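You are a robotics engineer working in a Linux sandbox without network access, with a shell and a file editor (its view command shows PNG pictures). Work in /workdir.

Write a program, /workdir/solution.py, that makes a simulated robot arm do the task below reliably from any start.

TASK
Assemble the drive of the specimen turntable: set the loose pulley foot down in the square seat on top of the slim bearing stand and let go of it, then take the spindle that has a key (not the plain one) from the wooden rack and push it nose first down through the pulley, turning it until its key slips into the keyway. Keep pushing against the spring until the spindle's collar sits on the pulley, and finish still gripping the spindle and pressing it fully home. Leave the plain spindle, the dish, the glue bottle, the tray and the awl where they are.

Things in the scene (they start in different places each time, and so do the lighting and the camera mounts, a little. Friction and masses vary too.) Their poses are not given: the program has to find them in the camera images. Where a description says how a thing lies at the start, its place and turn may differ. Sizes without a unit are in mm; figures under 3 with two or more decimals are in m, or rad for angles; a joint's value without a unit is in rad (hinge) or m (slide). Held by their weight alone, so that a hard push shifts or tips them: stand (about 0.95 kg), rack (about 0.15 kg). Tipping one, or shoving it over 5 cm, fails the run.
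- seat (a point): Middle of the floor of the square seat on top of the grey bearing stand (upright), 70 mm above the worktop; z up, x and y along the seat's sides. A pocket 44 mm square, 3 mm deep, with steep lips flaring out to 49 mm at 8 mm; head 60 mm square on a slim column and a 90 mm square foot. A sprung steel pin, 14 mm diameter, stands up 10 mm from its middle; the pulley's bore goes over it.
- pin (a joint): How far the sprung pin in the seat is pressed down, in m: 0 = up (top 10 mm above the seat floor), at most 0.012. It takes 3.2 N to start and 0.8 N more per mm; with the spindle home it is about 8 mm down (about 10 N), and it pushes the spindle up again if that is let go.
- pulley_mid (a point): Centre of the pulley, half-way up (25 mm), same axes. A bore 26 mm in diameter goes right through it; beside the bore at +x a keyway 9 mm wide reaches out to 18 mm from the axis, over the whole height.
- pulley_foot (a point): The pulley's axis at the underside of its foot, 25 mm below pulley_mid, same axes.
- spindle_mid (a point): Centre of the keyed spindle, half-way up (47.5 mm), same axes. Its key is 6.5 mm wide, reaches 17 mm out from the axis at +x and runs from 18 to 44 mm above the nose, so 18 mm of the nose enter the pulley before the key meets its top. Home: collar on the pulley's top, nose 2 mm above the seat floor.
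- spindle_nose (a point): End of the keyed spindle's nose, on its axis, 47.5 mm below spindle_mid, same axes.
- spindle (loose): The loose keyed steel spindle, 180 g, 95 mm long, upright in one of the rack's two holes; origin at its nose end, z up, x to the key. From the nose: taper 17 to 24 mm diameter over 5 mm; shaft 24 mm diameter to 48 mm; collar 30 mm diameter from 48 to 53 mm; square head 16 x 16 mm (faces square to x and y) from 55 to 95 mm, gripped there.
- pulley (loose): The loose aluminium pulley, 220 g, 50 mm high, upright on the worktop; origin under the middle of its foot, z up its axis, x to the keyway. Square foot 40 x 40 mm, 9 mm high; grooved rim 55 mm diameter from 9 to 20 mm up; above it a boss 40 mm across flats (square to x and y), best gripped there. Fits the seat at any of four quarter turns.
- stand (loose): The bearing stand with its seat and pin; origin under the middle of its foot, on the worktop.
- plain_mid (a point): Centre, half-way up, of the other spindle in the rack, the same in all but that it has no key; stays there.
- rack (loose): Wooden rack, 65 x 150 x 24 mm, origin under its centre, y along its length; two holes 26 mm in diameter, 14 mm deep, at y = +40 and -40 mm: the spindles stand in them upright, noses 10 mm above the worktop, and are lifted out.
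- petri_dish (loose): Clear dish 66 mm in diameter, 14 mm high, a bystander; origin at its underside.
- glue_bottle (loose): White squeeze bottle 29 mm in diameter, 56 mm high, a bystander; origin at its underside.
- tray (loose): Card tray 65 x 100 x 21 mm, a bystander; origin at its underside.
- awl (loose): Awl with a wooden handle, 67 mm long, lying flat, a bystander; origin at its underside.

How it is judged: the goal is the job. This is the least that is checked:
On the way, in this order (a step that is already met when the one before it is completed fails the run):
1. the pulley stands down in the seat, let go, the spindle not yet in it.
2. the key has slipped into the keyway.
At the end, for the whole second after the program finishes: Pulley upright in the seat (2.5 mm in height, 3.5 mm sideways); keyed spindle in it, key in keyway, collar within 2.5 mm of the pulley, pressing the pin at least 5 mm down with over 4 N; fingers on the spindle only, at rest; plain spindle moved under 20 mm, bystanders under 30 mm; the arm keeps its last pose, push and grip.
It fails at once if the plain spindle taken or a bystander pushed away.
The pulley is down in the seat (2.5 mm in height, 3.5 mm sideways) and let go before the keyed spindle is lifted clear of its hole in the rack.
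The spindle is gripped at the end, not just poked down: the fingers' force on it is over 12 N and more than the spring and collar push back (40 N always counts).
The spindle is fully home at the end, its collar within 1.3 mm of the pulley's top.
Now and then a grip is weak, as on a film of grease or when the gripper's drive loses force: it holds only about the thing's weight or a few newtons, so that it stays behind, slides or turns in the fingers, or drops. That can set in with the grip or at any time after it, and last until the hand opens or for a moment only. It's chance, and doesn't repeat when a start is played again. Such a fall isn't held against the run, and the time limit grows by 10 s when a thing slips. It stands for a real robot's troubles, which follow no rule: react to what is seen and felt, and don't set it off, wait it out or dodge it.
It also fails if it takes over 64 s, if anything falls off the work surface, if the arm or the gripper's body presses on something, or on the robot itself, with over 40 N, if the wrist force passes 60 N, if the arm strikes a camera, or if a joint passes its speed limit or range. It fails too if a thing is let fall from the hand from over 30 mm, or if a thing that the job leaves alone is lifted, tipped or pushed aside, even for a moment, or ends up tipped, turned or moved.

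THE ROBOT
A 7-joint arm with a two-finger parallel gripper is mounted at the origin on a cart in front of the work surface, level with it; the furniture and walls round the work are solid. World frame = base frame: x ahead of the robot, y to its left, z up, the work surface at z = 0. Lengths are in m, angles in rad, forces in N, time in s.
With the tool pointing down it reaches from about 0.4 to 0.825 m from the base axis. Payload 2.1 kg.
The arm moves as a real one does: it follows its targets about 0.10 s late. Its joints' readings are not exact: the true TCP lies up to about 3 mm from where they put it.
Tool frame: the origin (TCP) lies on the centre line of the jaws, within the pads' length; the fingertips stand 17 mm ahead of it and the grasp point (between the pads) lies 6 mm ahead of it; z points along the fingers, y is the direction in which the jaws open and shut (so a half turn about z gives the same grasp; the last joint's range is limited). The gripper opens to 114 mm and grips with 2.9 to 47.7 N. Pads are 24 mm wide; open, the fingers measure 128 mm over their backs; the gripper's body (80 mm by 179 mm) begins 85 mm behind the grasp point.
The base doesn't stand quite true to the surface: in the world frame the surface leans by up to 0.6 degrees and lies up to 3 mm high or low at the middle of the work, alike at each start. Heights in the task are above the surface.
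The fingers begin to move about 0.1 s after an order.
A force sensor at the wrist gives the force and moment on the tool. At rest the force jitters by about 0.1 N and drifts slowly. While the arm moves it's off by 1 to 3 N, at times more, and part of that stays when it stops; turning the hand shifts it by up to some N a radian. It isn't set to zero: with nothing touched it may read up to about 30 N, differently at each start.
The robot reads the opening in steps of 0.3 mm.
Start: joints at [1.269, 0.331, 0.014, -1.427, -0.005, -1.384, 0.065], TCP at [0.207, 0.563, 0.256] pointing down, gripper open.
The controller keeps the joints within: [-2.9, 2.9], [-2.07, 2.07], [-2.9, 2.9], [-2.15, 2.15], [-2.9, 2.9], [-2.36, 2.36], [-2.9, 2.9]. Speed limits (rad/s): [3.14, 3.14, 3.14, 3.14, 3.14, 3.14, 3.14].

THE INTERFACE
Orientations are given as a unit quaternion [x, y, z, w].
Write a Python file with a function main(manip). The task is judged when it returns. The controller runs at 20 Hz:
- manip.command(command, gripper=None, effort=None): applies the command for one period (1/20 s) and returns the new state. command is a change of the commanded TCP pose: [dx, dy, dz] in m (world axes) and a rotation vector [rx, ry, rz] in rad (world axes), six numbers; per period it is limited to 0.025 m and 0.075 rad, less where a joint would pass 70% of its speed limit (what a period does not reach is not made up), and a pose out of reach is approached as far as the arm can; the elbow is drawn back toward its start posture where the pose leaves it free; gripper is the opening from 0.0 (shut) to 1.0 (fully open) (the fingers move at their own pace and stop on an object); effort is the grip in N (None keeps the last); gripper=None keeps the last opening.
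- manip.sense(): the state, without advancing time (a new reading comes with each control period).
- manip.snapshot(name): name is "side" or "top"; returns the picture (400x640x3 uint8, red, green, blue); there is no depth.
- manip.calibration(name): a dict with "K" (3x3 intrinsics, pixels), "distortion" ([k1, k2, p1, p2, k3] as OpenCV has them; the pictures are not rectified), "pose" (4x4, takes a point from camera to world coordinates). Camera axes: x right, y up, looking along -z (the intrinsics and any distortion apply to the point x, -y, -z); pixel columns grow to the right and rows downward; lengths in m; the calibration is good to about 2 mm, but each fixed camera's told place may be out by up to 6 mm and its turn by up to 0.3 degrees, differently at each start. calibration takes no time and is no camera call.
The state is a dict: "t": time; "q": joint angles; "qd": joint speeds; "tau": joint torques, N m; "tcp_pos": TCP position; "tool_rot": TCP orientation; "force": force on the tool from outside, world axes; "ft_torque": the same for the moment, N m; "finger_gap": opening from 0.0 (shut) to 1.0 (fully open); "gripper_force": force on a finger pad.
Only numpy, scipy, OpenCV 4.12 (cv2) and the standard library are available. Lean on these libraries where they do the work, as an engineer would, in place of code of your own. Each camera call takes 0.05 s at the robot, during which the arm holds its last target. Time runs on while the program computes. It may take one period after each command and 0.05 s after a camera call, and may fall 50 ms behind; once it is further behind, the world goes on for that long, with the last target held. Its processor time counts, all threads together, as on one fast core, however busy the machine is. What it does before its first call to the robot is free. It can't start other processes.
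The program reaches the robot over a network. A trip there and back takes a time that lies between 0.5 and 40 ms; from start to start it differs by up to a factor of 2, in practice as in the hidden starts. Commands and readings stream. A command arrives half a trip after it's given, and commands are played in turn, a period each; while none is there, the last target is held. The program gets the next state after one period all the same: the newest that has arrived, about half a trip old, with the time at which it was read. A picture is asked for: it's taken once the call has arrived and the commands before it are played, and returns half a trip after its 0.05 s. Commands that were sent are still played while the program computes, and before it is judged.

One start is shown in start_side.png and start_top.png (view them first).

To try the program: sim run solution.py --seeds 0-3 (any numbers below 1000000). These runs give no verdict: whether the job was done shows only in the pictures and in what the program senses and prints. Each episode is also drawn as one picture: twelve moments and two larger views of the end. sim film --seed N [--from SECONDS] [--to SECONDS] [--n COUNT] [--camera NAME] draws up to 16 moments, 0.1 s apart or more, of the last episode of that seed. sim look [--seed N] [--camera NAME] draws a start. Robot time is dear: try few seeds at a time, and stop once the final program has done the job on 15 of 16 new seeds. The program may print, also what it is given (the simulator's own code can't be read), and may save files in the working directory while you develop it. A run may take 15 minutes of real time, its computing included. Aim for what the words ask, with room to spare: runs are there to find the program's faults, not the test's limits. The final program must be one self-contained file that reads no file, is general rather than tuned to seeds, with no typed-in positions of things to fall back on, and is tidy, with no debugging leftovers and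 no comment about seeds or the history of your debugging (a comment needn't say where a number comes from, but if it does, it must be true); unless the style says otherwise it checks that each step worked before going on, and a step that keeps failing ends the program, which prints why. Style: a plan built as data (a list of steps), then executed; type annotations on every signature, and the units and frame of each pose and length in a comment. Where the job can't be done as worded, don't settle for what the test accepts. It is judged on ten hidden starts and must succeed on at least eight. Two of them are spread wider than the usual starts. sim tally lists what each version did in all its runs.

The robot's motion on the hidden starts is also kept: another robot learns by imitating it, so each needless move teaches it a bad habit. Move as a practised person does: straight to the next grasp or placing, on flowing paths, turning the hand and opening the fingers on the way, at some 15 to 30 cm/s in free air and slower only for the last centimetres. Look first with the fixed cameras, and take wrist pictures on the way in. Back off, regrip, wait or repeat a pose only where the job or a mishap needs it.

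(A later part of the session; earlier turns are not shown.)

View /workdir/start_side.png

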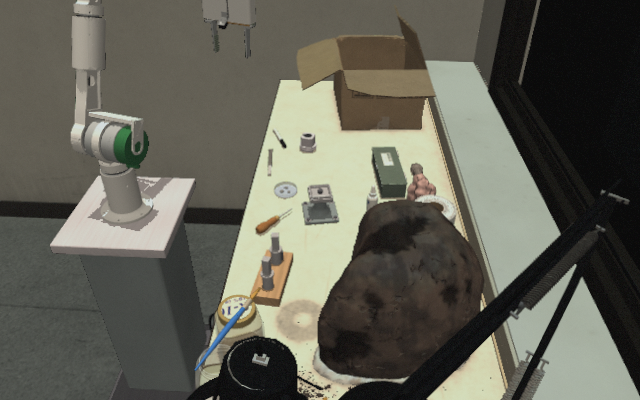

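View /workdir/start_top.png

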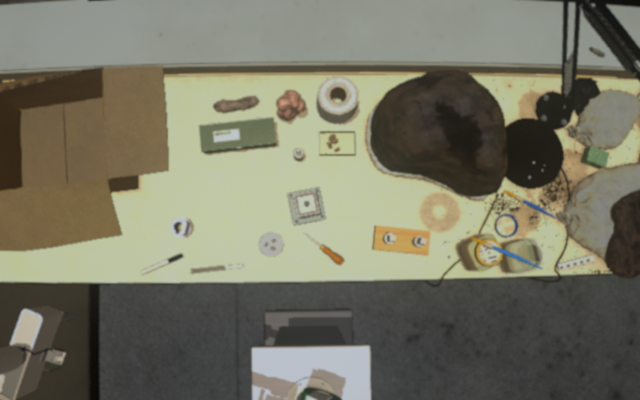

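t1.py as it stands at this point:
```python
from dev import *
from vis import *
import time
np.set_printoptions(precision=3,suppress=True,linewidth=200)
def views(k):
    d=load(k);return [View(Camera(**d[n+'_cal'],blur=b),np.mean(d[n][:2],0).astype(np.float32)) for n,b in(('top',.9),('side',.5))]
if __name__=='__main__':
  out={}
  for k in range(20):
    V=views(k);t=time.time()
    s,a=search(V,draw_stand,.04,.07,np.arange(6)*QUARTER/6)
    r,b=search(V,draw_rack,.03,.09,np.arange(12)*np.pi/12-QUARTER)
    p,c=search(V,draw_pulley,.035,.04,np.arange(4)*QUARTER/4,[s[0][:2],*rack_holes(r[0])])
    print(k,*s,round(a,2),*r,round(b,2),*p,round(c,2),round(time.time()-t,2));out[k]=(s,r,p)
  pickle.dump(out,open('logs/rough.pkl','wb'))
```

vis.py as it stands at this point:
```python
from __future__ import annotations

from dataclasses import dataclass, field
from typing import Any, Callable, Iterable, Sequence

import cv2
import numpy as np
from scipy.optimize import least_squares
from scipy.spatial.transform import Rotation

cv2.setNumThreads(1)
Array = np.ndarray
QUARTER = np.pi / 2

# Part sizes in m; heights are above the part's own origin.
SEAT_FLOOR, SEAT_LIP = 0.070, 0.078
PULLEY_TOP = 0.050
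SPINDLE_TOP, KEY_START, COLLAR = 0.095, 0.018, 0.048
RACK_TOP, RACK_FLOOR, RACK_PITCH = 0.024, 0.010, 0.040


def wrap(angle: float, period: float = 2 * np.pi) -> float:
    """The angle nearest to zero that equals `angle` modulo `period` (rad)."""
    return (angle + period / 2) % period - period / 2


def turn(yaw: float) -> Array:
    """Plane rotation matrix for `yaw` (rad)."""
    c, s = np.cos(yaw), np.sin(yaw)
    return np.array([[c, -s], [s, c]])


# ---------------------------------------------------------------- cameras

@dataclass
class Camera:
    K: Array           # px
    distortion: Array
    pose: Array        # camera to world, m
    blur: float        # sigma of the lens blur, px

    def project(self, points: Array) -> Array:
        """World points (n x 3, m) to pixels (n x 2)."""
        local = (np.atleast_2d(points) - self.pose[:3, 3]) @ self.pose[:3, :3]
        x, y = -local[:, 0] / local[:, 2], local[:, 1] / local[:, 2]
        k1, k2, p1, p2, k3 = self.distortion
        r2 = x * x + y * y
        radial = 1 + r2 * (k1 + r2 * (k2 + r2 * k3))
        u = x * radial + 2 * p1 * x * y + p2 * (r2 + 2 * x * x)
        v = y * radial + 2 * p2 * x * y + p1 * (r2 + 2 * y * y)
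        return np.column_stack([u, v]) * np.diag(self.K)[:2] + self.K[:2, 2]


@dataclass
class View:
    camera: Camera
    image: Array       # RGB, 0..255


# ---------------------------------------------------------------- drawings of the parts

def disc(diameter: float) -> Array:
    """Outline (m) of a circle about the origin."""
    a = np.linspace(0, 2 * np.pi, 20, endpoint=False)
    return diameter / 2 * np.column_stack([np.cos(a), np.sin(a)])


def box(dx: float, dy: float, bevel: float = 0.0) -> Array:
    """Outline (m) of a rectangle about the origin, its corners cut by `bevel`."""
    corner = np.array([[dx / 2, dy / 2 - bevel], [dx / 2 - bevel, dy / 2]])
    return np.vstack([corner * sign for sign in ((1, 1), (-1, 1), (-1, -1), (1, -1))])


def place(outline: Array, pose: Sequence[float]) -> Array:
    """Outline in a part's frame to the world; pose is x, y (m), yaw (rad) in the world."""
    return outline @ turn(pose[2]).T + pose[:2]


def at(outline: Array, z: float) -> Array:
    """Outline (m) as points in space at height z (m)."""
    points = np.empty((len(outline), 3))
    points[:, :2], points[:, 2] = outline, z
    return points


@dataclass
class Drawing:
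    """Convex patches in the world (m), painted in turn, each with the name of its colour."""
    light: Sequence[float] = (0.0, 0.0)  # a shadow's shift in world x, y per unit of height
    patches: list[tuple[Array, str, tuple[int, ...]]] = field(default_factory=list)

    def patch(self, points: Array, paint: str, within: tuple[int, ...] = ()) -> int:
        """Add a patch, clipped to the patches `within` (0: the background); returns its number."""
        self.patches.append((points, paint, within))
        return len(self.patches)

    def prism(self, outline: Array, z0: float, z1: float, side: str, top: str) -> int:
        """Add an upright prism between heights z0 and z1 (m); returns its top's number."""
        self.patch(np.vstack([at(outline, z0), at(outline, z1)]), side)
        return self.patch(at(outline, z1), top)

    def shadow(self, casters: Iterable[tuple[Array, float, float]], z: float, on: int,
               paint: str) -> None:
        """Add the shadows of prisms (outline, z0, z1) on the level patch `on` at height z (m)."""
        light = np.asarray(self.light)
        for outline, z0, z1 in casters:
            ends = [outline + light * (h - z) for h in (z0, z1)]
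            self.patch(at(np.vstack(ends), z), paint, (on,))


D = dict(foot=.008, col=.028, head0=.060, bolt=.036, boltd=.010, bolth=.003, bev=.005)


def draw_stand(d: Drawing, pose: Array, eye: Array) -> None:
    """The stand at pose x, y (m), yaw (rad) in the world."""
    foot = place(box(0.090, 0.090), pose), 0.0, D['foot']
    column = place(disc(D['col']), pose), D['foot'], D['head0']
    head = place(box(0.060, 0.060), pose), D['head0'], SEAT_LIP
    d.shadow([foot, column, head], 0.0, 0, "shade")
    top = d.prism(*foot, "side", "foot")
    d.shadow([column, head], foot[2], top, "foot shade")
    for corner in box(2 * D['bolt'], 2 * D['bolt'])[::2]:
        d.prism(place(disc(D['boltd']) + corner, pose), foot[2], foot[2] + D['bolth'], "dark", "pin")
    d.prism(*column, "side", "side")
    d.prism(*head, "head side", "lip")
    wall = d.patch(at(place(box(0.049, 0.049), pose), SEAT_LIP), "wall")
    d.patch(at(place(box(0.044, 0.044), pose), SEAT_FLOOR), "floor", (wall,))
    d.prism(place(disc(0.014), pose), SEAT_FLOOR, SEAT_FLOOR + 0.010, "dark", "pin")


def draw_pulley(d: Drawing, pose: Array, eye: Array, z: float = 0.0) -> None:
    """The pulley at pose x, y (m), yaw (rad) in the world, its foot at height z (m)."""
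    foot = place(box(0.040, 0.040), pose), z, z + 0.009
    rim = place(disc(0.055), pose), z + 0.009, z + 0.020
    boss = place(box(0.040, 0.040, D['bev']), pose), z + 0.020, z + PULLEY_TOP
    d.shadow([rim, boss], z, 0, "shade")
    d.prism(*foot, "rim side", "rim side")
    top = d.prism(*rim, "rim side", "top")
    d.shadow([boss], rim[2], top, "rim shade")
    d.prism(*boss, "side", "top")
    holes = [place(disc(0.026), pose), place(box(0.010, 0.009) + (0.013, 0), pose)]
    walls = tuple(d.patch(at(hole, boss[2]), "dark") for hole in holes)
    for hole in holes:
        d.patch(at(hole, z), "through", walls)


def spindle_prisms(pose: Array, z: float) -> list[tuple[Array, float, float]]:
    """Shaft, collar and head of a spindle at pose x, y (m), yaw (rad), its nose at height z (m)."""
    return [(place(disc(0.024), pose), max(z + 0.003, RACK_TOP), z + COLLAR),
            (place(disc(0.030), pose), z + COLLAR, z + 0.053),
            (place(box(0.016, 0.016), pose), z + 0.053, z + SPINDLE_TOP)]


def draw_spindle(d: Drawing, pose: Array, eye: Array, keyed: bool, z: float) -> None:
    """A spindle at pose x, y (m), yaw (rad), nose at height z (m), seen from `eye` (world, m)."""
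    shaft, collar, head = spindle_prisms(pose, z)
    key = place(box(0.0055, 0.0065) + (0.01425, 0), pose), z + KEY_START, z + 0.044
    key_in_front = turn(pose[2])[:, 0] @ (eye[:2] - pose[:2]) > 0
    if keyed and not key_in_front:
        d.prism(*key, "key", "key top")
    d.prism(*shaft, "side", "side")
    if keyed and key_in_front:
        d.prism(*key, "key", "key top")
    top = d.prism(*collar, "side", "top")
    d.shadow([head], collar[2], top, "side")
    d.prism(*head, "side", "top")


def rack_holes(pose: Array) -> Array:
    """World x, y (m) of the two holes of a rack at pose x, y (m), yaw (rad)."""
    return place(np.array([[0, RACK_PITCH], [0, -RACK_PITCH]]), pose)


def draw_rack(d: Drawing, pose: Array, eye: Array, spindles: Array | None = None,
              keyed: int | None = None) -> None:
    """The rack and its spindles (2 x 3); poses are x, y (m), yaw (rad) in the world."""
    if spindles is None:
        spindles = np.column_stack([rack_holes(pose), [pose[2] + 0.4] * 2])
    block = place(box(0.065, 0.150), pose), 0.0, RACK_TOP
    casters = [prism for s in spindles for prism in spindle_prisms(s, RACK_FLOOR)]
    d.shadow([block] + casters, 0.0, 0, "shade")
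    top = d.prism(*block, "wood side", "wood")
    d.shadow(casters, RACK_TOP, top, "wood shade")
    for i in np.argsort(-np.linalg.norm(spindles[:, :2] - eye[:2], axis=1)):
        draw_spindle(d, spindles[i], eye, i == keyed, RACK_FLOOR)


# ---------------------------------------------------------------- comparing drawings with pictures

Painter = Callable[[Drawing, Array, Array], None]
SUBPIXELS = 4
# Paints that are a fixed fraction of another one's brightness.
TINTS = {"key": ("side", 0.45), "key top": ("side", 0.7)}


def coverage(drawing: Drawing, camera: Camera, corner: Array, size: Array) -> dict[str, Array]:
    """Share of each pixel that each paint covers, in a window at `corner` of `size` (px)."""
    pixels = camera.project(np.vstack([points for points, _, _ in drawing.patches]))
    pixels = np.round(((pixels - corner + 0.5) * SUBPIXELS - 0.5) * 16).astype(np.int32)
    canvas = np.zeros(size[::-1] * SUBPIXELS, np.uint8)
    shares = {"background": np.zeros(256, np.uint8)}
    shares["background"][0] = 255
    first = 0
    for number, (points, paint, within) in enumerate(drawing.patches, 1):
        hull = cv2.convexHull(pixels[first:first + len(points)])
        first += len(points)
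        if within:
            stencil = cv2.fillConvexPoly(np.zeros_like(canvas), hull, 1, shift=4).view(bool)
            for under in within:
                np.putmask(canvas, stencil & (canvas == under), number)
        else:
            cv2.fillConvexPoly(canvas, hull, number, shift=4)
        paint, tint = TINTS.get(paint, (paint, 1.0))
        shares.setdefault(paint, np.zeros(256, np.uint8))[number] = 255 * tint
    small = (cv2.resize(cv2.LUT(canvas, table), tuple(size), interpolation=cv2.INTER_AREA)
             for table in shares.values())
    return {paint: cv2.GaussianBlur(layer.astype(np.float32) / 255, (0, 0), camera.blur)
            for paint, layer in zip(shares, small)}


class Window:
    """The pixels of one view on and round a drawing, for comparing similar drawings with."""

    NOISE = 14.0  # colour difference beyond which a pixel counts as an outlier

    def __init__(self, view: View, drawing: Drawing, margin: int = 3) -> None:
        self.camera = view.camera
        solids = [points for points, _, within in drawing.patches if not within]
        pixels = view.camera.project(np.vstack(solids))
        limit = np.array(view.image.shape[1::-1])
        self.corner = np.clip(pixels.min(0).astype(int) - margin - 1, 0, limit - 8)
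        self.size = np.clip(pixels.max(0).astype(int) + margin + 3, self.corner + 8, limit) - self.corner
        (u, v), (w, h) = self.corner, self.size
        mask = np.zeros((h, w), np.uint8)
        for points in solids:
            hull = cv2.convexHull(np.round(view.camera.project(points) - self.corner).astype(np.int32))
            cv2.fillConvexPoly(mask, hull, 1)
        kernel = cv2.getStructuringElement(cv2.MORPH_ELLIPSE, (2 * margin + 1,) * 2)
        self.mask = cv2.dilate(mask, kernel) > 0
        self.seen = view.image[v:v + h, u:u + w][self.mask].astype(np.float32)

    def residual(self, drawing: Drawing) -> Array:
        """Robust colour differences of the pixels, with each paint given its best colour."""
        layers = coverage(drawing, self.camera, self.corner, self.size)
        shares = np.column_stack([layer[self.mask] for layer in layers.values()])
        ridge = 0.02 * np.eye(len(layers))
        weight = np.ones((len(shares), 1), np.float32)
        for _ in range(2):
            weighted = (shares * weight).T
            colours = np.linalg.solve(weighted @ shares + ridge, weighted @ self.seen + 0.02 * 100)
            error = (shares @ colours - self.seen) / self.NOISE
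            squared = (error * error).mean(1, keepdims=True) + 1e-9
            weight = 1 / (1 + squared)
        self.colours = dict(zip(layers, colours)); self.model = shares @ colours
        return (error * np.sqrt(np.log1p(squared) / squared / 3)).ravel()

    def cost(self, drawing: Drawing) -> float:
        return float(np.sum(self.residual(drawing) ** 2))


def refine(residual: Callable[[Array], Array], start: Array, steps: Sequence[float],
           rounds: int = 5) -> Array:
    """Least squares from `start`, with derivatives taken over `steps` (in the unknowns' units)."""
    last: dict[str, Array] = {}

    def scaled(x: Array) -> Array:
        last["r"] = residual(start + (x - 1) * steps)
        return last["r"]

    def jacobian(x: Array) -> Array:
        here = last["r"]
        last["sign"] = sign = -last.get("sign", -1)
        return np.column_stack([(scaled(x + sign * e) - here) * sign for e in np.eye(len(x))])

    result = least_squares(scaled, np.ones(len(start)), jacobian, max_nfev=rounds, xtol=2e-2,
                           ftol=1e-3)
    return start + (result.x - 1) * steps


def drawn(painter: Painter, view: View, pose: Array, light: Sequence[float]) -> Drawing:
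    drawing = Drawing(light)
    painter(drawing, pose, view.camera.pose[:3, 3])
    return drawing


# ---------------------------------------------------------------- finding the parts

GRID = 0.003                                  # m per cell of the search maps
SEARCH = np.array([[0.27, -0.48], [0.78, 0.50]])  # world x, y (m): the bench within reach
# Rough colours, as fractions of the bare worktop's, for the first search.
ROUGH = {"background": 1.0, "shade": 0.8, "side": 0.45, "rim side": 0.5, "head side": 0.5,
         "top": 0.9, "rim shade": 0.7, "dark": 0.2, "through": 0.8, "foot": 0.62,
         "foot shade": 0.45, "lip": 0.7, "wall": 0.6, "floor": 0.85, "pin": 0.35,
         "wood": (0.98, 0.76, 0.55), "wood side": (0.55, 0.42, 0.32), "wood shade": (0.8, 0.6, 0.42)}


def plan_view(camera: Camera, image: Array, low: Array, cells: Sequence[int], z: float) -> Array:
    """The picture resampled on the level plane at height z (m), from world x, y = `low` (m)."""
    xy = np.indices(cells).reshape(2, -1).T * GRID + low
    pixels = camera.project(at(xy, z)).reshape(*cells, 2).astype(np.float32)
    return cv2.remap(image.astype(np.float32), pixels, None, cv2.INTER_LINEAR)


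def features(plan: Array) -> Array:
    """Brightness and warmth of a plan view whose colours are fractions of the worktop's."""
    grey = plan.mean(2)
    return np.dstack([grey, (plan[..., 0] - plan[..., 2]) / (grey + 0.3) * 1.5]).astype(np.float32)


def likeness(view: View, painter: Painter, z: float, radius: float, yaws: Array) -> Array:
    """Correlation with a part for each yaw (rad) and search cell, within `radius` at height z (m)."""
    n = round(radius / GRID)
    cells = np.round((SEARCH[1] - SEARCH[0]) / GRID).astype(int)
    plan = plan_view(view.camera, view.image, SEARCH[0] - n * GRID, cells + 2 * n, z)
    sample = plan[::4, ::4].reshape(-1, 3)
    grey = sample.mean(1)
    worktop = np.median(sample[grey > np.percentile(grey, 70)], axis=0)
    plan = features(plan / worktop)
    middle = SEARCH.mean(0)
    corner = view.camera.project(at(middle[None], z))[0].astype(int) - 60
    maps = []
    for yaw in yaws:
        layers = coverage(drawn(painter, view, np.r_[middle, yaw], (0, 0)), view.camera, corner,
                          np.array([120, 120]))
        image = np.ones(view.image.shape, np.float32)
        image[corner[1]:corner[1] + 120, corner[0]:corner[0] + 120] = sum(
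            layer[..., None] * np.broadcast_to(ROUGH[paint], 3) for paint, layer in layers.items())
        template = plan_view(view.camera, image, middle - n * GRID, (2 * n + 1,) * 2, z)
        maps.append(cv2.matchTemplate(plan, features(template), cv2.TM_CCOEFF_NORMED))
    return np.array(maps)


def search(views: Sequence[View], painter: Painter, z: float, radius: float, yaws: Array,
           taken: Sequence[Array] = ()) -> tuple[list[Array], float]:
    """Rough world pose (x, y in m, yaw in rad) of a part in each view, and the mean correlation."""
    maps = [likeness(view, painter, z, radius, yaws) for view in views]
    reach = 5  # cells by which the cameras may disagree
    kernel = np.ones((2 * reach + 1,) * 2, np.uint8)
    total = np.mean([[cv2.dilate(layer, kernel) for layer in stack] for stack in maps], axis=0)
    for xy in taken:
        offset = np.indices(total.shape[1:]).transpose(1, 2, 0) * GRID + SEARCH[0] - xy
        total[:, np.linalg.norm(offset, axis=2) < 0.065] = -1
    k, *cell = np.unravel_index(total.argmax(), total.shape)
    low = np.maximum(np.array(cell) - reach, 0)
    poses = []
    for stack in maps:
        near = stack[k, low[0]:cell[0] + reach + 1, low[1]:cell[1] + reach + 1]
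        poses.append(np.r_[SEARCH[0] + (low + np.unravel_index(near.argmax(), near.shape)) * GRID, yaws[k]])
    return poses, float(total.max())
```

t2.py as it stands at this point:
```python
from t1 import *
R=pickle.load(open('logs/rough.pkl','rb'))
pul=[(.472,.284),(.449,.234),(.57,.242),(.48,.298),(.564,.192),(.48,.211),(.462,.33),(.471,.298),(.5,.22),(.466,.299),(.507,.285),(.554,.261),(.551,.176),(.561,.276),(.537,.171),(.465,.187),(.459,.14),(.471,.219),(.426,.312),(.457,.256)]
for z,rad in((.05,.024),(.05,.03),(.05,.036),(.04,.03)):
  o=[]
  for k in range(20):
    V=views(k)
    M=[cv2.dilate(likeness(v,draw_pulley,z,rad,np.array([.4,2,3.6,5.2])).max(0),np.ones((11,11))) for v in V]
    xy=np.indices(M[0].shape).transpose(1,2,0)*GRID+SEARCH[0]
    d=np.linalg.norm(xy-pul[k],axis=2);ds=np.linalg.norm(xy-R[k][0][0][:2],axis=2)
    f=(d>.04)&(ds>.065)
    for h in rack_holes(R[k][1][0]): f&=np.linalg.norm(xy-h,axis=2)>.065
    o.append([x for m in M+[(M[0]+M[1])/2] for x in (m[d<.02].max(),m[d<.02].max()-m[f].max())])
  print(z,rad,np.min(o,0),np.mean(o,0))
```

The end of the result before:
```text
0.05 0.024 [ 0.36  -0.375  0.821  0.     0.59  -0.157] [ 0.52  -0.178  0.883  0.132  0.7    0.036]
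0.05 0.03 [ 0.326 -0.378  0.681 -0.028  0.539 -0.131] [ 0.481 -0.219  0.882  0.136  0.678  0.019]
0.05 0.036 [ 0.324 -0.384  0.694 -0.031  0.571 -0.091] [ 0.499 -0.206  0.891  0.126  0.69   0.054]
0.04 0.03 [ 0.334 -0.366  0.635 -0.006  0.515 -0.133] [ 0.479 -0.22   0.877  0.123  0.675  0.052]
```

```bash
cd /workdir; python - <<'E'
s=open('vis.py').read()
s=s[:s.index('def search(')]
s+='''def candidates(view: View, painter: Painter, z: float, radius: float, yaws: Array,
               taken: Sequence[Array] = (), count: int = 1) -> list[Array]:
    """Rough world poses (x, y in m, yaw in rad) of a part, best first, away from `taken` x, y."""
    maps = likeness(view, painter, z, radius, yaws)
    best = maps.max(0)
    xy = np.indices(best.shape).transpose(1, 2, 0) * GRID + SEARCH[0]
    for other in taken:
        best[np.linalg.norm(xy - other, axis=2) < 0.065] = -1
    poses, floor = [], best.max() - 0.15
    while len(poses) < count and best.max() > floor:
        i, j = np.unravel_index(best.argmax(), best.shape)
        poses.append(np.r_[xy[i, j], yaws[maps[:, i, j].argmax()]])
        best[np.linalg.norm(xy - xy[i, j], axis=2) < 0.03] = -1
    return poses


@dataclass
class Fit:
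    """A part as one view shows it."""
    view: View
    painter: Painter
    pose: Array    # x, y (m), yaw (rad) in the world, by this camera's told calibration
    light: Array   # see Drawing

    def __post_init__(self) -> None:
        self.reframe()

    def reframe(self, margin: int = 3) -> None:
        self.window = Window(self.view, drawn(self.painter, self.view, self.pose, self.light), margin)

    def residual(self, pose: Array, light: Array) -> Array:
        return self.window.residual(drawn(self.painter, self.view, pose, light))

    def cost(self, pose: Array | None = None, light: Array | None = None) -> float:
        pose, light = self.pose if pose is None else pose, self.light if light is None else light
        return float(np.sum(self.residual(pose, light) ** 2))

    def slide(self, span: float) -> None:
        """Take the best place among those within `span` (m) in x and y."""
        self.reframe(6)
        for step in (span / 1.5, span / 3):
            shifts = (np.indices((3, 3, 1)).reshape(3, -1).T - (1, 1, 0)) * step
            self.pose = min(self.pose + shifts, key=self.cost)
        self.reframe()

    def polish(self, yaw_step: float = 0.0, light: bool = False, rounds: int = 4) -> None:
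        """Refine the place, and the yaw (given a step in rad) and the light if asked."""
        values = np.r_[self.pose, self.light]
        steps = np.array([0.001, 0.001, yaw_step, 0.05 * light, 0.05 * light])
        free = steps > 0

        def residual(x: Array) -> Array:
            values[free] = x
            return self.residual(values[:3], values[3:])

        values[free] = refine(residual, values[free], steps[free], rounds)
        self.pose, self.light = values[:3], values[3:]
        self.reframe()


def find_stand(top: View, side: View) -> tuple[Fit, Fit]:
    rough = candidates(top, draw_stand, 0.04, 0.06, np.arange(5) * QUARTER / 5)[0]
    above = Fit(top, draw_stand, rough, np.zeros(2))
    above.polish(0.02)
    beside = Fit(side, draw_stand, above.pose, above.light)
    beside.slide(0.012)
    beside.polish()
    lights = (np.indices((5, 5)).reshape(2, -1).T - 2) * 0.3
    beside.light = min(lights, key=lambda light: beside.cost(light=light) + above.cost(light=light))
    beside.polish(0.02, light=True)
    above.light = beside.light
    above.polish(0.02, light=True)
    return above, beside


def best_yaw(fits: Sequence[Fit], yaws: Array) -> tuple[float, float]:
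    """The yaw (rad) among `yaws` that suits the views best, and its cost."""
    costs = [sum(fit.cost(np.r_[fit.pose[:2], yaw]) for fit in fits) for yaw in yaws]
    return float(yaws[np.argmin(costs)]), min(costs)


def find_pulley(top: View, side: View, light: Array, taken: Sequence[Array]) -> tuple[Fit, Fit]:
    options = []
    for rough in candidates(side, draw_pulley, PULLEY_TOP, 0.026, np.array([0.4, 2.7]), taken, 3):
        fit = Fit(side, draw_pulley, rough, light)
        fit.polish()
        cost = fit.cost() / len(fit.window.seen)
        colours = fit.window.colours
        options.append((cost + 3 * colours["dark"].mean() / colours["top"].mean(), fit))
    beside = min(options, key=lambda option: option[0])[1]
    above = Fit(top, draw_pulley, beside.pose.copy(), light)
    above.slide(0.014)
    above.polish()
    fits = above, beside
    for yaws in (np.arange(18) * np.pi / 9, np.arange(4) * QUARTER):
        yaw, _ = best_yaw(fits, above.pose[2] + yaws)
        for fit in fits:
            fit.pose[2] = yaw
            fit.polish(0.06, light=fit is above)
        above.pose[2] = beside.pose[2] = (above.pose[2] + beside.pose[2]) / 2
    above.info=[round(o[0],2) for o in options],[round(best_yaw(fits,above.pose[2:]+i*QUARTER)[1]) for i in range(4)]
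    return fits
'''
open('vis.py','w').write(s)
E
cat > t3.py <<'E'
from t1 import *
R=pickle.load(open('logs/rough.pkl','rb'))
def show(f,w=24,s=5,h=None):
    f.cost();W=f.window;im=f.view.image.copy();(u,v),(a,b)=W.corner,W.size
    im[v:v+b,u:u+a][W.mask]=W.model;c=W.corner+W.size/2
    return np.hstack([crop(x,c,w,h or w,s) for x in(f.view.image,im)])
if __name__=='__main__':
  A=[];B=[];out={}
  for k in range(20):
    V=views(k);t=time.time()
    S=find_stand(*V);t1=time.time()
    P=find_pulley(*V,S[0].light,[S[0].pose[:2],*rack_holes(R[k][1][0])])
    print(k,S[0].pose,(S[1].pose-S[0].pose)*[1e3,1e3,57],S[0].light,S[1].light,'|',P[0].pose,(P[1].pose-P[0].pose)*1e3,P[0].info,round(t1-t,2),round(time.time()-t1,2))
    A.append(np.hstack([show(f,26,4) for f in S]));B.append(np.hstack([show(f,15,5) for f in P]));out[k]=S,P
  cv2.imwrite('pics/s.png',grid(A[:16],2));cv2.imwrite('pics/p.png',grid(B,3));pickle.dump(out,open('logs/fits.pkl','wb'))
E
OMP_NUM_THREADS=1 python t3.py
```

View /workdir/pics/s.png

View /workdir/pics/p.png

```text
0 [0.548 0.094 1.271] [-6.763  5.253  0.504] [ 0.031 -0.181] [ 0.009 -0.16 ] | [0.472 0.29  3.352] [-7.962  5.71   0.   ] ([np.float64(1.39)], [321, 422, 420, 421]) 0.58 0.25
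1 [0.547 0.073 0.271] [ 7.482 -7.729 -0.106] [-0.157  0.345] [-0.185  0.452] | [0.451 0.236 6.198] [ 7.889 -9.612  0.   ] ([np.float64(1.67)], [278, 399, 367, 338]) 0.4 0.25
2 [0.73  0.144 0.015] [ -4.87  -13.416   0.052] [ 0.299 -0.787] [ 0.345 -0.693] | [0.571 0.244 1.837] [-4.407 11.441  0.   ] ([np.float64(1.62)], [461, 558, 560, 563]) 0.34 0.26
3 [0.579 0.095 0.05 ] [ 3.761  2.416 -0.042] [0.076 0.006] [0.041 0.032] | [0.482 0.301 5.496] [ 4.689 -2.369  0.   ] ([np.float64(1.36)], [319, 431, 422, 373]) 0.43 0.24
4 [ 0.555 -0.014  1.314] [ 2.767 -0.403  0.126] [0.001 0.004] [0.001 0.004] | [0.566 0.197 7.293] [1.317 1.599 0.   ] ([np.float64(1.44)], [222, 326, 297, 331]) 0.4 0.27
5 [ 0.51   0.011 -0.129] [-3.387  8.671  1.126] [0.157 0.223] [0.074 0.25 ] | [0.482 0.212 7.589] [-4.553 12.024  0.   ] ([np.float64(1.33)], [344, 442, 423, 448]) 0.47 0.25
6 [ 0.448 -0.048 -0.07 ] [ 4.072 11.283  0.688] [-0.172  0.036] [-0.158  0.042] | [0.463 0.337 3.514] [ 5.967 11.798  0.   ] ([np.float64(1.25)], [229, 279, 331, 343]) 0.46 0.25
7 [0.465 0.101 1.412] [-5.79   7.714 -0.721] [ 0.11 -0.08] [0.02  0.033] | [0.473 0.303 7.369] [-6.254  6.734  0.   ] ([np.float64(1.58)], [250, 370, 340, 370]) 0.48 0.26
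8 [0.536 0.067 0.176] [ 1.347 -3.035  0.267] [ 0.109 -0.058] [ 0.052 -0.024] | [0.499 0.223 6.141] [ 2.032 -4.543  0.   ] ([np.float64(1.84)], [364, 515, 473, 438]) 0.44 0.27
9 [ 0.543 -0.059  0.163] [-12.423   4.618   0.644] [-0.243 -0.029] [-0.229  0.023] | [0.466 0.305 8.654] [-15.76   7.8    0.  ] ([np.float64(1.57)], [296, 401, 420, 439]) 0.48 0.24
10 [ 0.548 -0.075  1.35 ] [-1.63  11.669  0.562] [0.248 0.7  ] [0.253 0.568] | [0.51  0.297 8.559] [-6.259  6.037  0.   ] ([np.float64(1.9)], [338, 402, 366, 414]) 0.53 0.21
11 [0.715 0.137 0.016] [ 12.774 -16.294   1.976] [0.936 0.154] [0.787 0.13 ] | [0.553 0.263 0.712] [ 6.129 13.024  0.   ] ([np.float64(2.12)], [635, 735, 708, 736]) 0.52 0.25
12 [0.726 0.142 0.01 ] [ 0.213 -5.9    0.575] [-0.025  0.919] [-0.025  0.919] | [0.555 0.178 1.833] [-8.284 -0.342  0.   ] ([np.float64(1.6)], [510, 600, 620, 664]) 0.48 0.22
13 [0.731 0.145 0.028] [  3.82  -13.897  -0.432] [-0.015 -0.262] [-0.004 -0.314] | [0.561 0.279 0.644] [-7.748  7.808  0.   ] ([np.float64(1.4)], [342, 466, 437, 459]) 0.41 0.25
14 [0.523 0.063 0.22 ] [-1.288 -7.933  0.948] [0.64  0.236] [0.6 0.3] | [0.535 0.172 4.435] [ -1.789 -11.626   0.   ] ([np.float64(2.1)], [943, 995, 1002, 990]) 0.35 0.2
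15 [0.581 0.02  1.294] [-1.135  0.837  0.368] [0.033 0.172] [0.026 0.265] | [0.467 0.187 8.613] [0.099 0.181 0.   ] ([np.float64(1.28)], [275, 342, 370, 401]) 0.37 0.18
16 [ 0.592  0.014 -0.086] [4.006 3.681 0.469] [-0.11   0.092] [-0.003  0.103] | [0.461 0.14  5.519] [4.233 2.335 0.   ] ([np.float64(1.24)], [320, 458, 425, 397]) 0.33 0.23
17 [ 0.456 -0.039 -0.07 ] [ 0.757 -6.866  0.446] [-0.145 -0.032] [-0.174  0.025] | [0.473 0.223 7.389] [-0.204 -7.89   0.   ] ([np.float64(1.23)], [274, 341, 317, 332]) 0.45 0.22
18 [0.515 0.011 1.323] [-4.866  8.419  0.284] [ 0.135 -0.06 ] [ 0.103 -0.027] | [0.427 0.316 4.425] [-7.621 13.417  0.   ] ([np.float64(1.5), np.float64(4.27)], [500, 565, 583, 570]) 0.49 0.25
19 [0.547 0.071 1.309] [-2.825 -3.311  0.515] [0.104 0.116] [0.075 0.118] | [0.458 0.262 6.328] [-3.383 -3.381  0.   ] ([np.float64(1.39)], [227, 362, 332, 298]) 0.49 0.24
```

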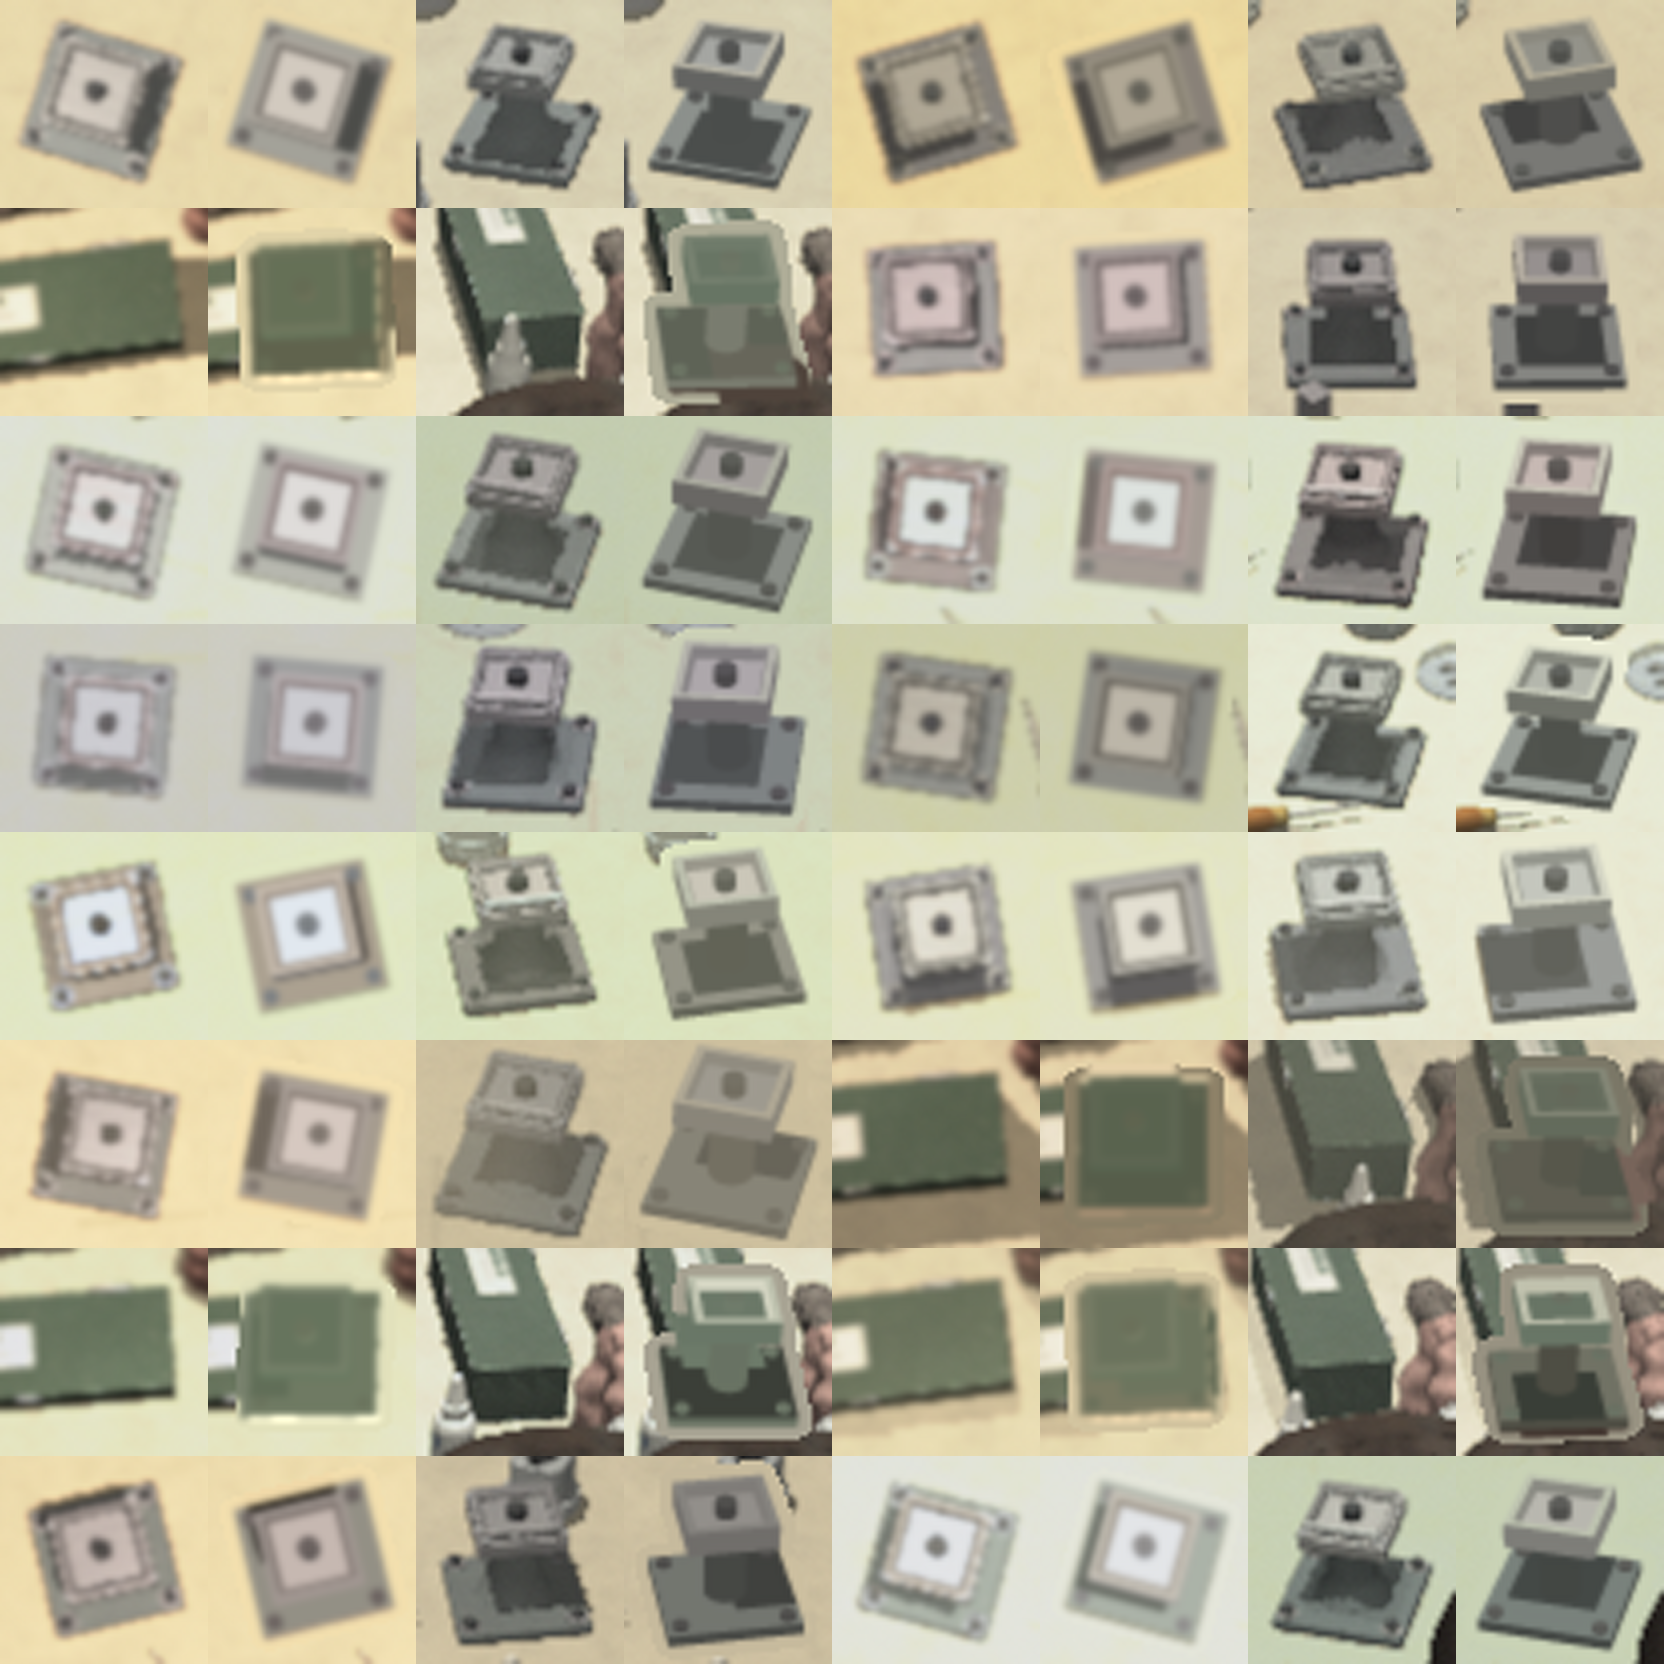

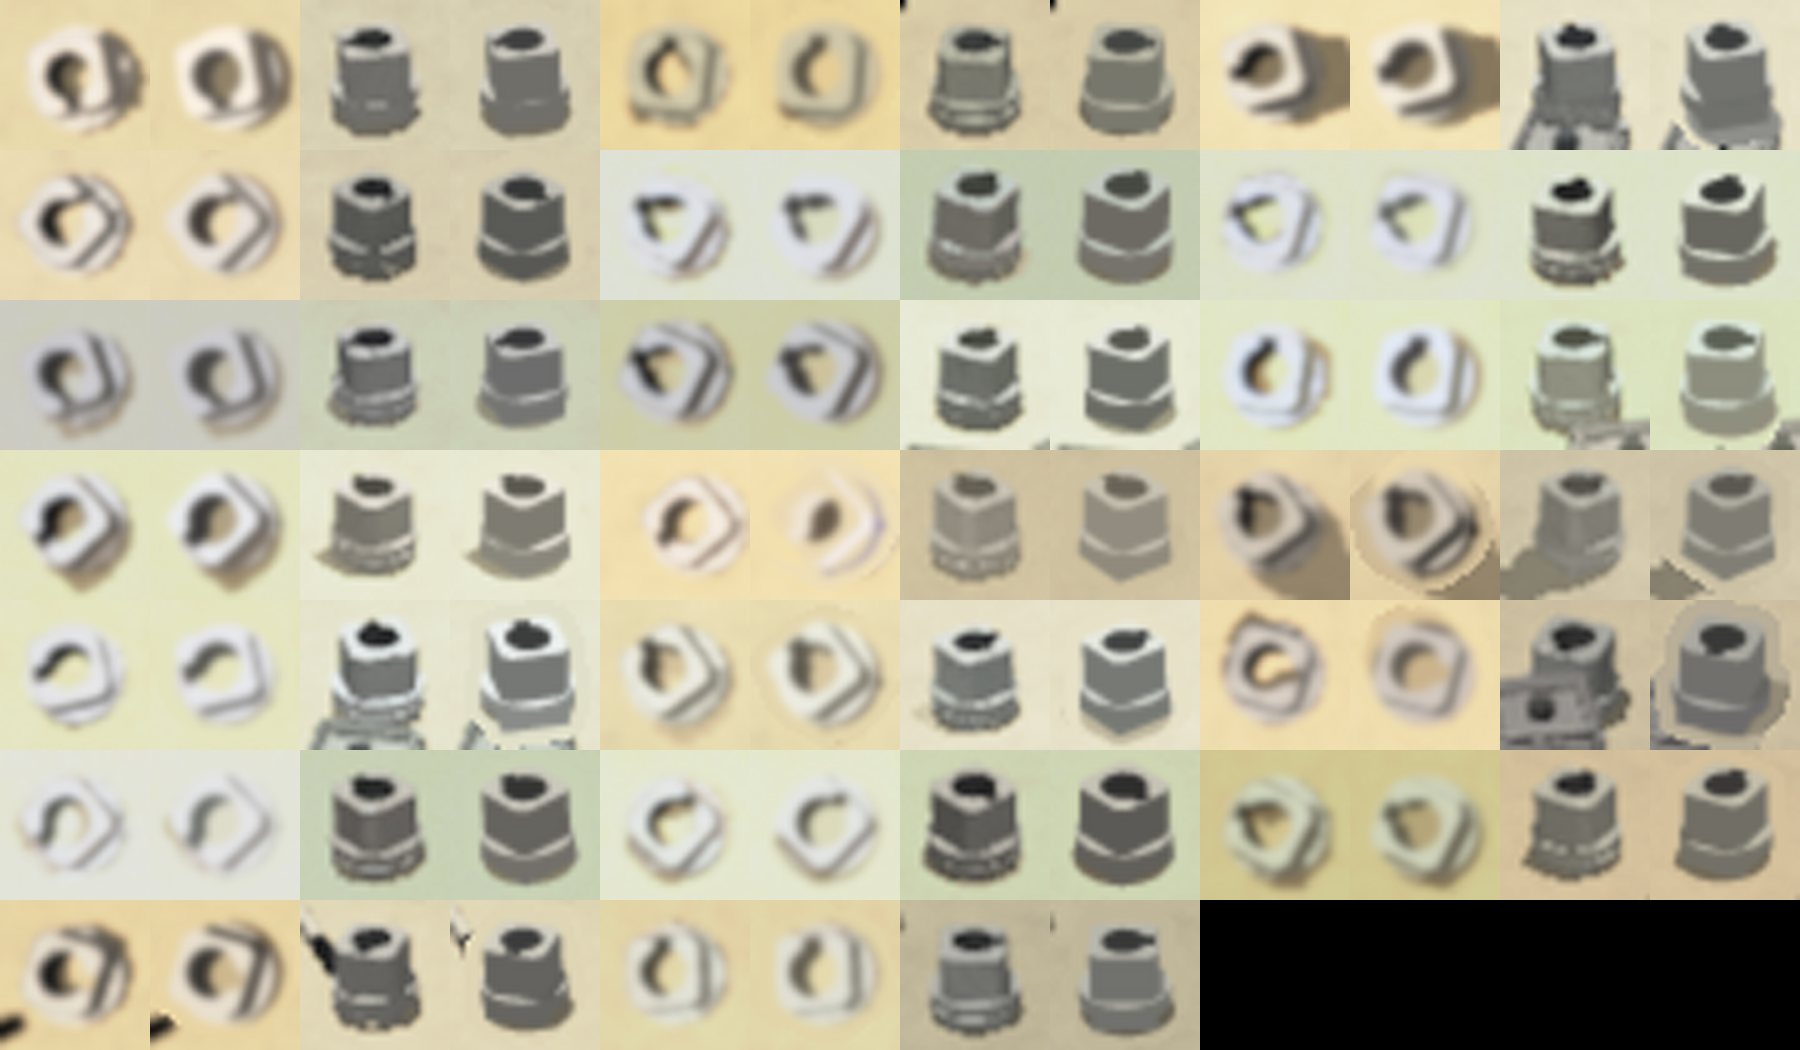

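```bash
cd /workdir; python - <<'E'
s=open('vis.py').read()
s=s.replace("D = dict(foot=.008, col=.028, head0=.060, bolt=.036, boltd=.010, bolth=.003, bev=.005)","D = dict(foot=.008, col=.028, head0=.062, bolt=.036, boltd=.009, bolth=.003, bev=.005,lip=.054,fbev=.002,pbev=.003,groove=.014)")
s=s.replace("""D['head0'], SEAT_LIP
""","""D['head0'], SEAT_FLOOR
""").replace("""    d.prism(*head, "head side", "lip")
""","""    d.prism(*head, "head side", "ledge")
    d.prism(place(box(D['lip'], D['lip']), pose), SEAT_FLOOR, SEAT_LIP, "head side", "lip")
""").replace('"lip": 0.7,','"lip": 0.7, "ledge": 0.7,').replace("box(0.090, 0.090)","box(0.090, 0.090, D['fbev'])").replace("foot = place(box(0.040, 0.040), pose)","foot = place(box(0.040, 0.040, D['pbev']), pose)")
a=s.index('def candidates(');b=s.index('@dataclass\nclass Fit')
s=s[:a]+'''def search(views: Sequence[View], weights: Sequence[float], painter: Painter, z: float,
           radius: float, yaws: Array, taken: Sequence[Array] = (), count: int = 1) -> list[list[Array]]:
    """Likely places of a part away from the world x, y (m) in `taken`, best first.

    Each is a rough world pose (x, y in m, yaw in rad) for each view."""
    maps = [likeness(view, painter, z, radius, yaws) for view in views]
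    reach = 4  # cells by which a camera may be out
    kernel = np.ones((2 * reach + 1,) * 2, np.uint8)
    total = sum(weight * np.array([cv2.dilate(layer, kernel) for layer in stack])
                for weight, stack in zip(weights, maps))
    best = total.max(0)
    xy = np.indices(best.shape).transpose(1, 2, 0) * GRID + SEARCH[0]
    for other in taken:
        best[np.linalg.norm(xy - other, axis=2) < 0.07] = -1
    found, floor = [], best.max() - 0.12
    while len(found) < count and best.max() > floor:
        i, j = np.unravel_index(best.argmax(), best.shape)
        k = total[:, i, j].argmax()
        near = np.s_[max(i - reach, 0):i + reach + 1, max(j - reach, 0):j + reach + 1]
        found.append([np.r_[xy[near].reshape(-1, 2)[stack[k][near].argmax()], yaws[k]] for stack in maps])
        best[np.linalg.norm(xy - xy[i, j], axis=2) < 0.05] = -1
    return found


'''+s[b:]
s=s.replace('''    rough = candidates(top, draw_stand, 0.04, 0.06, np.arange(5) * QUARTER / 5)[0]
    above = Fit(top, draw_stand, rough, np.zeros(2))
    above.polish(0.02)
    beside = Fit(side, draw_stand, above.pose, above.light)
    beside.slide(0.012)
    beside.polish()
''','''    rough = search([top, side], (0.5, 0.5), draw_stand, 0.06, 0.05, np.arange(4) * QUARTER / 4)[0]
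    above = Fit(top, draw_stand, rough[0], np.zeros(2))
    above.polish(0.03, rounds=6)
    beside = Fit(side, draw_stand, np.r_[rough[1][:2], above.pose[2]], above.light)
    beside.polish()
''')
s=s.replace("for rough in candidates(side, draw_pulley, PULLEY_TOP, 0.026, np.array([0.4, 2.7]), taken, 3):","for rough, in search([side], [1.0], draw_pulley, PULLEY_TOP, 0.026, np.array([0.4, 2.7]), taken, 3):")
s=s.replace("light: Array, taken: Sequence[Array]) -> tuple[Fit, Fit]:","light: Array, taken: Sequence[Array], shift) -> tuple[Fit, Fit]:").replace("""beside.pose.copy(), light)
    above.slide(0.014)""","""beside.pose - shift, light)""")
open('vis.py','w').write(s)
s=open('t3.py').read()
s=s.replace("*rack_holes(R[k][1][0])])","*rack_holes(R[k][1][0])],S[1].pose-S[0].pose)")
open('t3.py','w').write(s)
E
export OMP_NUM_THREADS=1; python t3.py | cut -c1-220
cat > t4.py <<'E'
from t1 import *
import vis
F=pickle.load(open('logs/fits.pkl','rb'))
def tot(i): return sum(f.cost() for k in range(20) if k not in(2,12,14) for f in F[k][i])
for it in range(2):
  for n in vis.D:
    i=1 if n in('bev','pbev','groove') else 0
    v0=vis.D[n];c=[]
    vs=[v0+x for x in(-.003,-.002,-.001,0,.001,.002,.003) if v0+x>=0]
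    for v in vs: vis.D[n]=v;c.append(tot(i))
    vis.D[n]=vs[np.argmin(c)]
    if it:print(n,vis.D[n],np.round(c))
  for j in(0,1):
    c=[];bs=[.3,.4,.5,.6,.7,.8,.9,1.]
    for b in bs:
        for k in F:
            for i in(0,1): F[k][i][j].window.camera.blur=b
        c.append(tot(0)+tot(1))
    print(j,np.round(c))
    for k in F: F[k][0][j].window.camera.blur=bs[np.argmin(c)]
  for k in F:
    for i in (0,1):
      for f in F[k][i]: f.polish(.03,True)
for k in F:
    S,P=F[k];print(k,(S[1].pose-S[0].pose)*[1e3,1e3,57],(P[1].pose-P[0].pose)*[1e3,1e3,57])
E
python t4.py
```

```text
0 [0.548 0.094 1.267] [-6.436  5.08   0.831] [ 0.033 -0.202] [ 0.003 -0.168] | [0.471 0.289 9.648] [-7.329  7.51   0.   ] ([np.float64(1.41)], [305, 386, 415, 435]) 0.79 0.37
1 [0.547 0.073 0.27 ] [ 7.545 -8.78  -0.295] [-0.151  0.282] [-0.186  0.448] | [0.451 0.236 6.189] [ 7.797 -9.7    0.   ] ([np.float64(1.65)], [269, 392, 362, 332]) 0.8 0.35
2 [0.562 0.093 1.261] [-1.953 10.8    1.736] [ 0.014 -0.475] [-0.017 -0.51 ] | [0.571 0.243 1.823] [-3.98  11.678  0.   ] ([np.float64(1.48)], [387, 480, 488, 495]) 0.59 0.23
3 [0.579 0.095 0.051] [3.457 0.912 0.114] [0.051 0.061] [0.051 0.061] | [0.482 0.301 5.512] [ 4.663 -2.634  0.   ] ([np.float64(1.39)], [312, 423, 406, 364]) 0.6 0.22
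4 [ 0.555 -0.014  1.313] [ 2.431 -1.103 -0.227] [-0.011 -0.038] [0. 0.] | [0.566 0.197 7.276] [1.569 2.032 0.   ] ([np.float64(1.37)], [217, 323, 292, 325]) 0.48 0.22
5 [ 0.51   0.012 -0.131] [-3.345  8.195  0.566] [0.147 0.141] [0.087 0.238] | [0.482 0.212 7.578] [-5.127 11.915  0.   ] ([np.float64(1.28)], [323, 423, 402, 429]) 0.69 0.23
6 [ 0.448 -0.048 -0.072] [ 4.163 10.854  0.506] [-0.185  0.046] [-0.158  0.076] | [0.464 0.337 3.513] [ 6.16  11.807  0.   ] ([np.float64(1.25)], [224, 279, 330, 343]) 0.52 0.21
7 [0.465 0.1   1.412] [-6.095  5.974 -0.019] [0.142 0.147] [0.022 0.052] | [0.473 0.302 7.404] [-6.141  6.488  0.   ] ([np.float64(1.57)], [264, 392, 359, 384]) 0.55 0.2
8 [0.536 0.067 0.167] [ 1.609 -3.173  0.337] [ 0.069 -0.065] [ 0.057 -0.017] | [0.499 0.223 6.144] [ 1.959 -4.328  0.   ] ([np.float64(1.83)], [338, 494, 446, 410]) 0.64 0.22
9 [ 0.544 -0.059  0.162] [-12.954   3.282  -0.158] [-0.263 -0.021] [-0.272  0.03 ] | [0.466 0.306 8.664] [-15.768   7.885   0.   ] ([np.float64(1.52)], [304, 411, 423, 440]) 0.56 0.21
10 [ 0.548 -0.075 -0.213] [-1.496 11.195  1.111] [0.145 0.293] [0.127 0.274] | [0.507 0.287 8.555] [-4.022 16.379  0.   ] ([np.float64(1.84)], [153, 212, 246, 274]) 0.59 0.24
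11 [ 0.413 -0.051  1.278] [7.381 9.209 1.584] [-0.632 -0.562] [-0.632 -0.557] | [0.553 0.263 0.685] [ 6.08  13.508  0.   ] ([np.float64(1.64)], [158, 239, 221, 250]) 0.59 0.25
12 [ 0.546  0.023 -0.195] [-7.098  1.499  1.059] [0.025 0.124] [0.015 0.18 ] | [0.555 0.178 1.821] [-8.343 -0.232  0.   ] ([np.float64(1.55)], [434, 524, 542, 587]) 0.5 0.21
13 [ 0.512  0.066 -0.145] [-7.546  6.135  0.29 ] [0.078 0.108] [0.075 0.105] | [0.561 0.278 0.649] [-7.812  8.061  0.   ] ([np.float64(1.32)], [299, 428, 396, 418]) 0.57 0.24
14 [0.523 0.063 0.219] [-1.121 -8.518  0.257] [0.628 0.24 ] [0.59  0.283] | [0.535 0.172 4.423] [ -1.866 -11.447   0.   ] ([np.float64(2.12)], [913, 969, 975, 964]) 0.56 0.22
15 [0.581 0.02  1.294] [-1.361  0.115  0.171] [0.029 0.191] [0.029 0.28 ] | [0.467 0.187 8.62 ] [-0.035 -0.343  0.   ] ([np.float64(1.3)], [261, 329, 355, 394]) 0.55 0.23
16 [ 0.592  0.014 -0.089] [3.92  2.88  0.315] [-0.111  0.094] [-0.005  0.118] | [0.461 0.139 5.52 ] [4.31  2.643 0.   ] ([np.float64(1.25)], [297, 435, 409, 369]) 0.5 0.2
17 [ 0.456 -0.039 -0.075] [ 0.739 -6.988  0.521] [-0.157 -0.032] [-0.175  0.029] | [0.473 0.223 7.379] [ 0.509 -6.674  0.   ] ([np.float64(1.22)], [292, 349, 327, 349]) 0.45 0.17
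18 [0.515 0.011 1.324] [-4.942  7.889  0.012] [ 0.14  -0.067] [ 0.11  -0.019] | [0.427 0.323 7.601] [-8.056  6.895  0.   ] ([np.float64(1.49)], [695, 728, 724, 722]) 0.49 0.2
19 [0.547 0.071 1.309] [-3.    -3.982  0.491] [0.091 0.188] [0.095 0.19 ] | [0.458 0.262 6.337] [-3.071 -3.205  0.   ] ([np.float64(1.41)], [232, 365, 335, 301]) 0.48 0.19
0 [24982. 23935. 22166. 20762. 19938. 19566. 19533. 19763.]
1 [21745. 20777. 19533. 19080. 19293. 19901. 20756. 21760.]
foot 0.008 [16895. 15576. 14546. 14094. 14445. 15398. 16620.]
col 0.034 [14209. 14174. 14135. 14094. 14055. 14028. 14007.]
head0 0.06 [14503. 14273. 14079. 14007. 14046. 14158. 14352.]
bolt 0.036 [15366. 14844. 14327. 14007. 14207. 14741. 15346.]
boltd 0.006999999999999999 [14442. 14208. 14067. 14007. 14098. 14285. 14547.]
bolth 0.007 [14398. 14294. 14158. 14007. 13933. 13942. 14006.]
bev 0.006 [5193. 4843. 4539. 4410. 4564. 4974. 5507.]
lip 0.054 [14121. 14020. 13994. 13933. 13983. 14026. 14109.]
fbev 0.004 [14104. 14015. 13937. 13933. 14062. 14213. 14484.]
pbev 0.007 [4439. 4419. 4414. 4410. 4410. 4410. 4410.]
groove 0.008 [4410. 4410. 4410. 4410. 4410. 4410. 4410.]
0 [23797. 22751. 20981. 19574. 18748. 18374. 18343. 18576.]
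1 [21108. 20109. 18813. 18343. 18581. 19229. 20125. 21165.]
0 [-6.746  5.087  0.797] [-7.011  7.463  0.245]
1 [ 7.448 -8.648  0.19 ] [ 7.279 -8.944  1.63 ]
2 [-3.461 10.719  1.199] [-3.776 11.979 -0.412]
3 [3.457 0.912 0.114] [ 4.485 -2.054 -0.462]
4 [ 2.2   -1.097  0.447] [1.627 2.058 0.052]
5 [-3.329  8.274  0.636] [-4.91  11.197 -0.704]
6 [ 4.136 10.866  0.516] [ 6.394 12.578  0.152]
7 [-6.081  6.268  0.151] [-6.137  6.681  1.268]
8 [ 1.598 -3.185  0.313] [ 1.81  -3.858 -0.101]
9 [-12.84    3.854   0.162] [-16.069   7.999   2.495]
10 [-1.948 11.254  0.184] [-3.979 16.455 -0.583]
11 [6.921 9.395 0.834] [ 6.123 13.757  3.295]
12 [-6.913  1.745  1.055] [-8.083  0.154 -1.233]
13 [-7.567  6.491  0.231] [-7.679  8.231 -0.38 ]
14 [-1.585 -8.838  0.071] [ -2.028 -11.364  -2.728]
15 [-1.343  0.168  0.291] [-0.422 -0.398 -0.945]
16 [4.098 2.981 0.492] [4.31  2.643 0.   ]
17 [ 0.878 -6.835  0.761] [-0.056 -7.456  1.625]
18 [-4.892  7.906  0.132] [-7.993  6.269 -1.252]
19 [-2.946 -3.744  0.482] [-3.223 -3.057  0.168]
```

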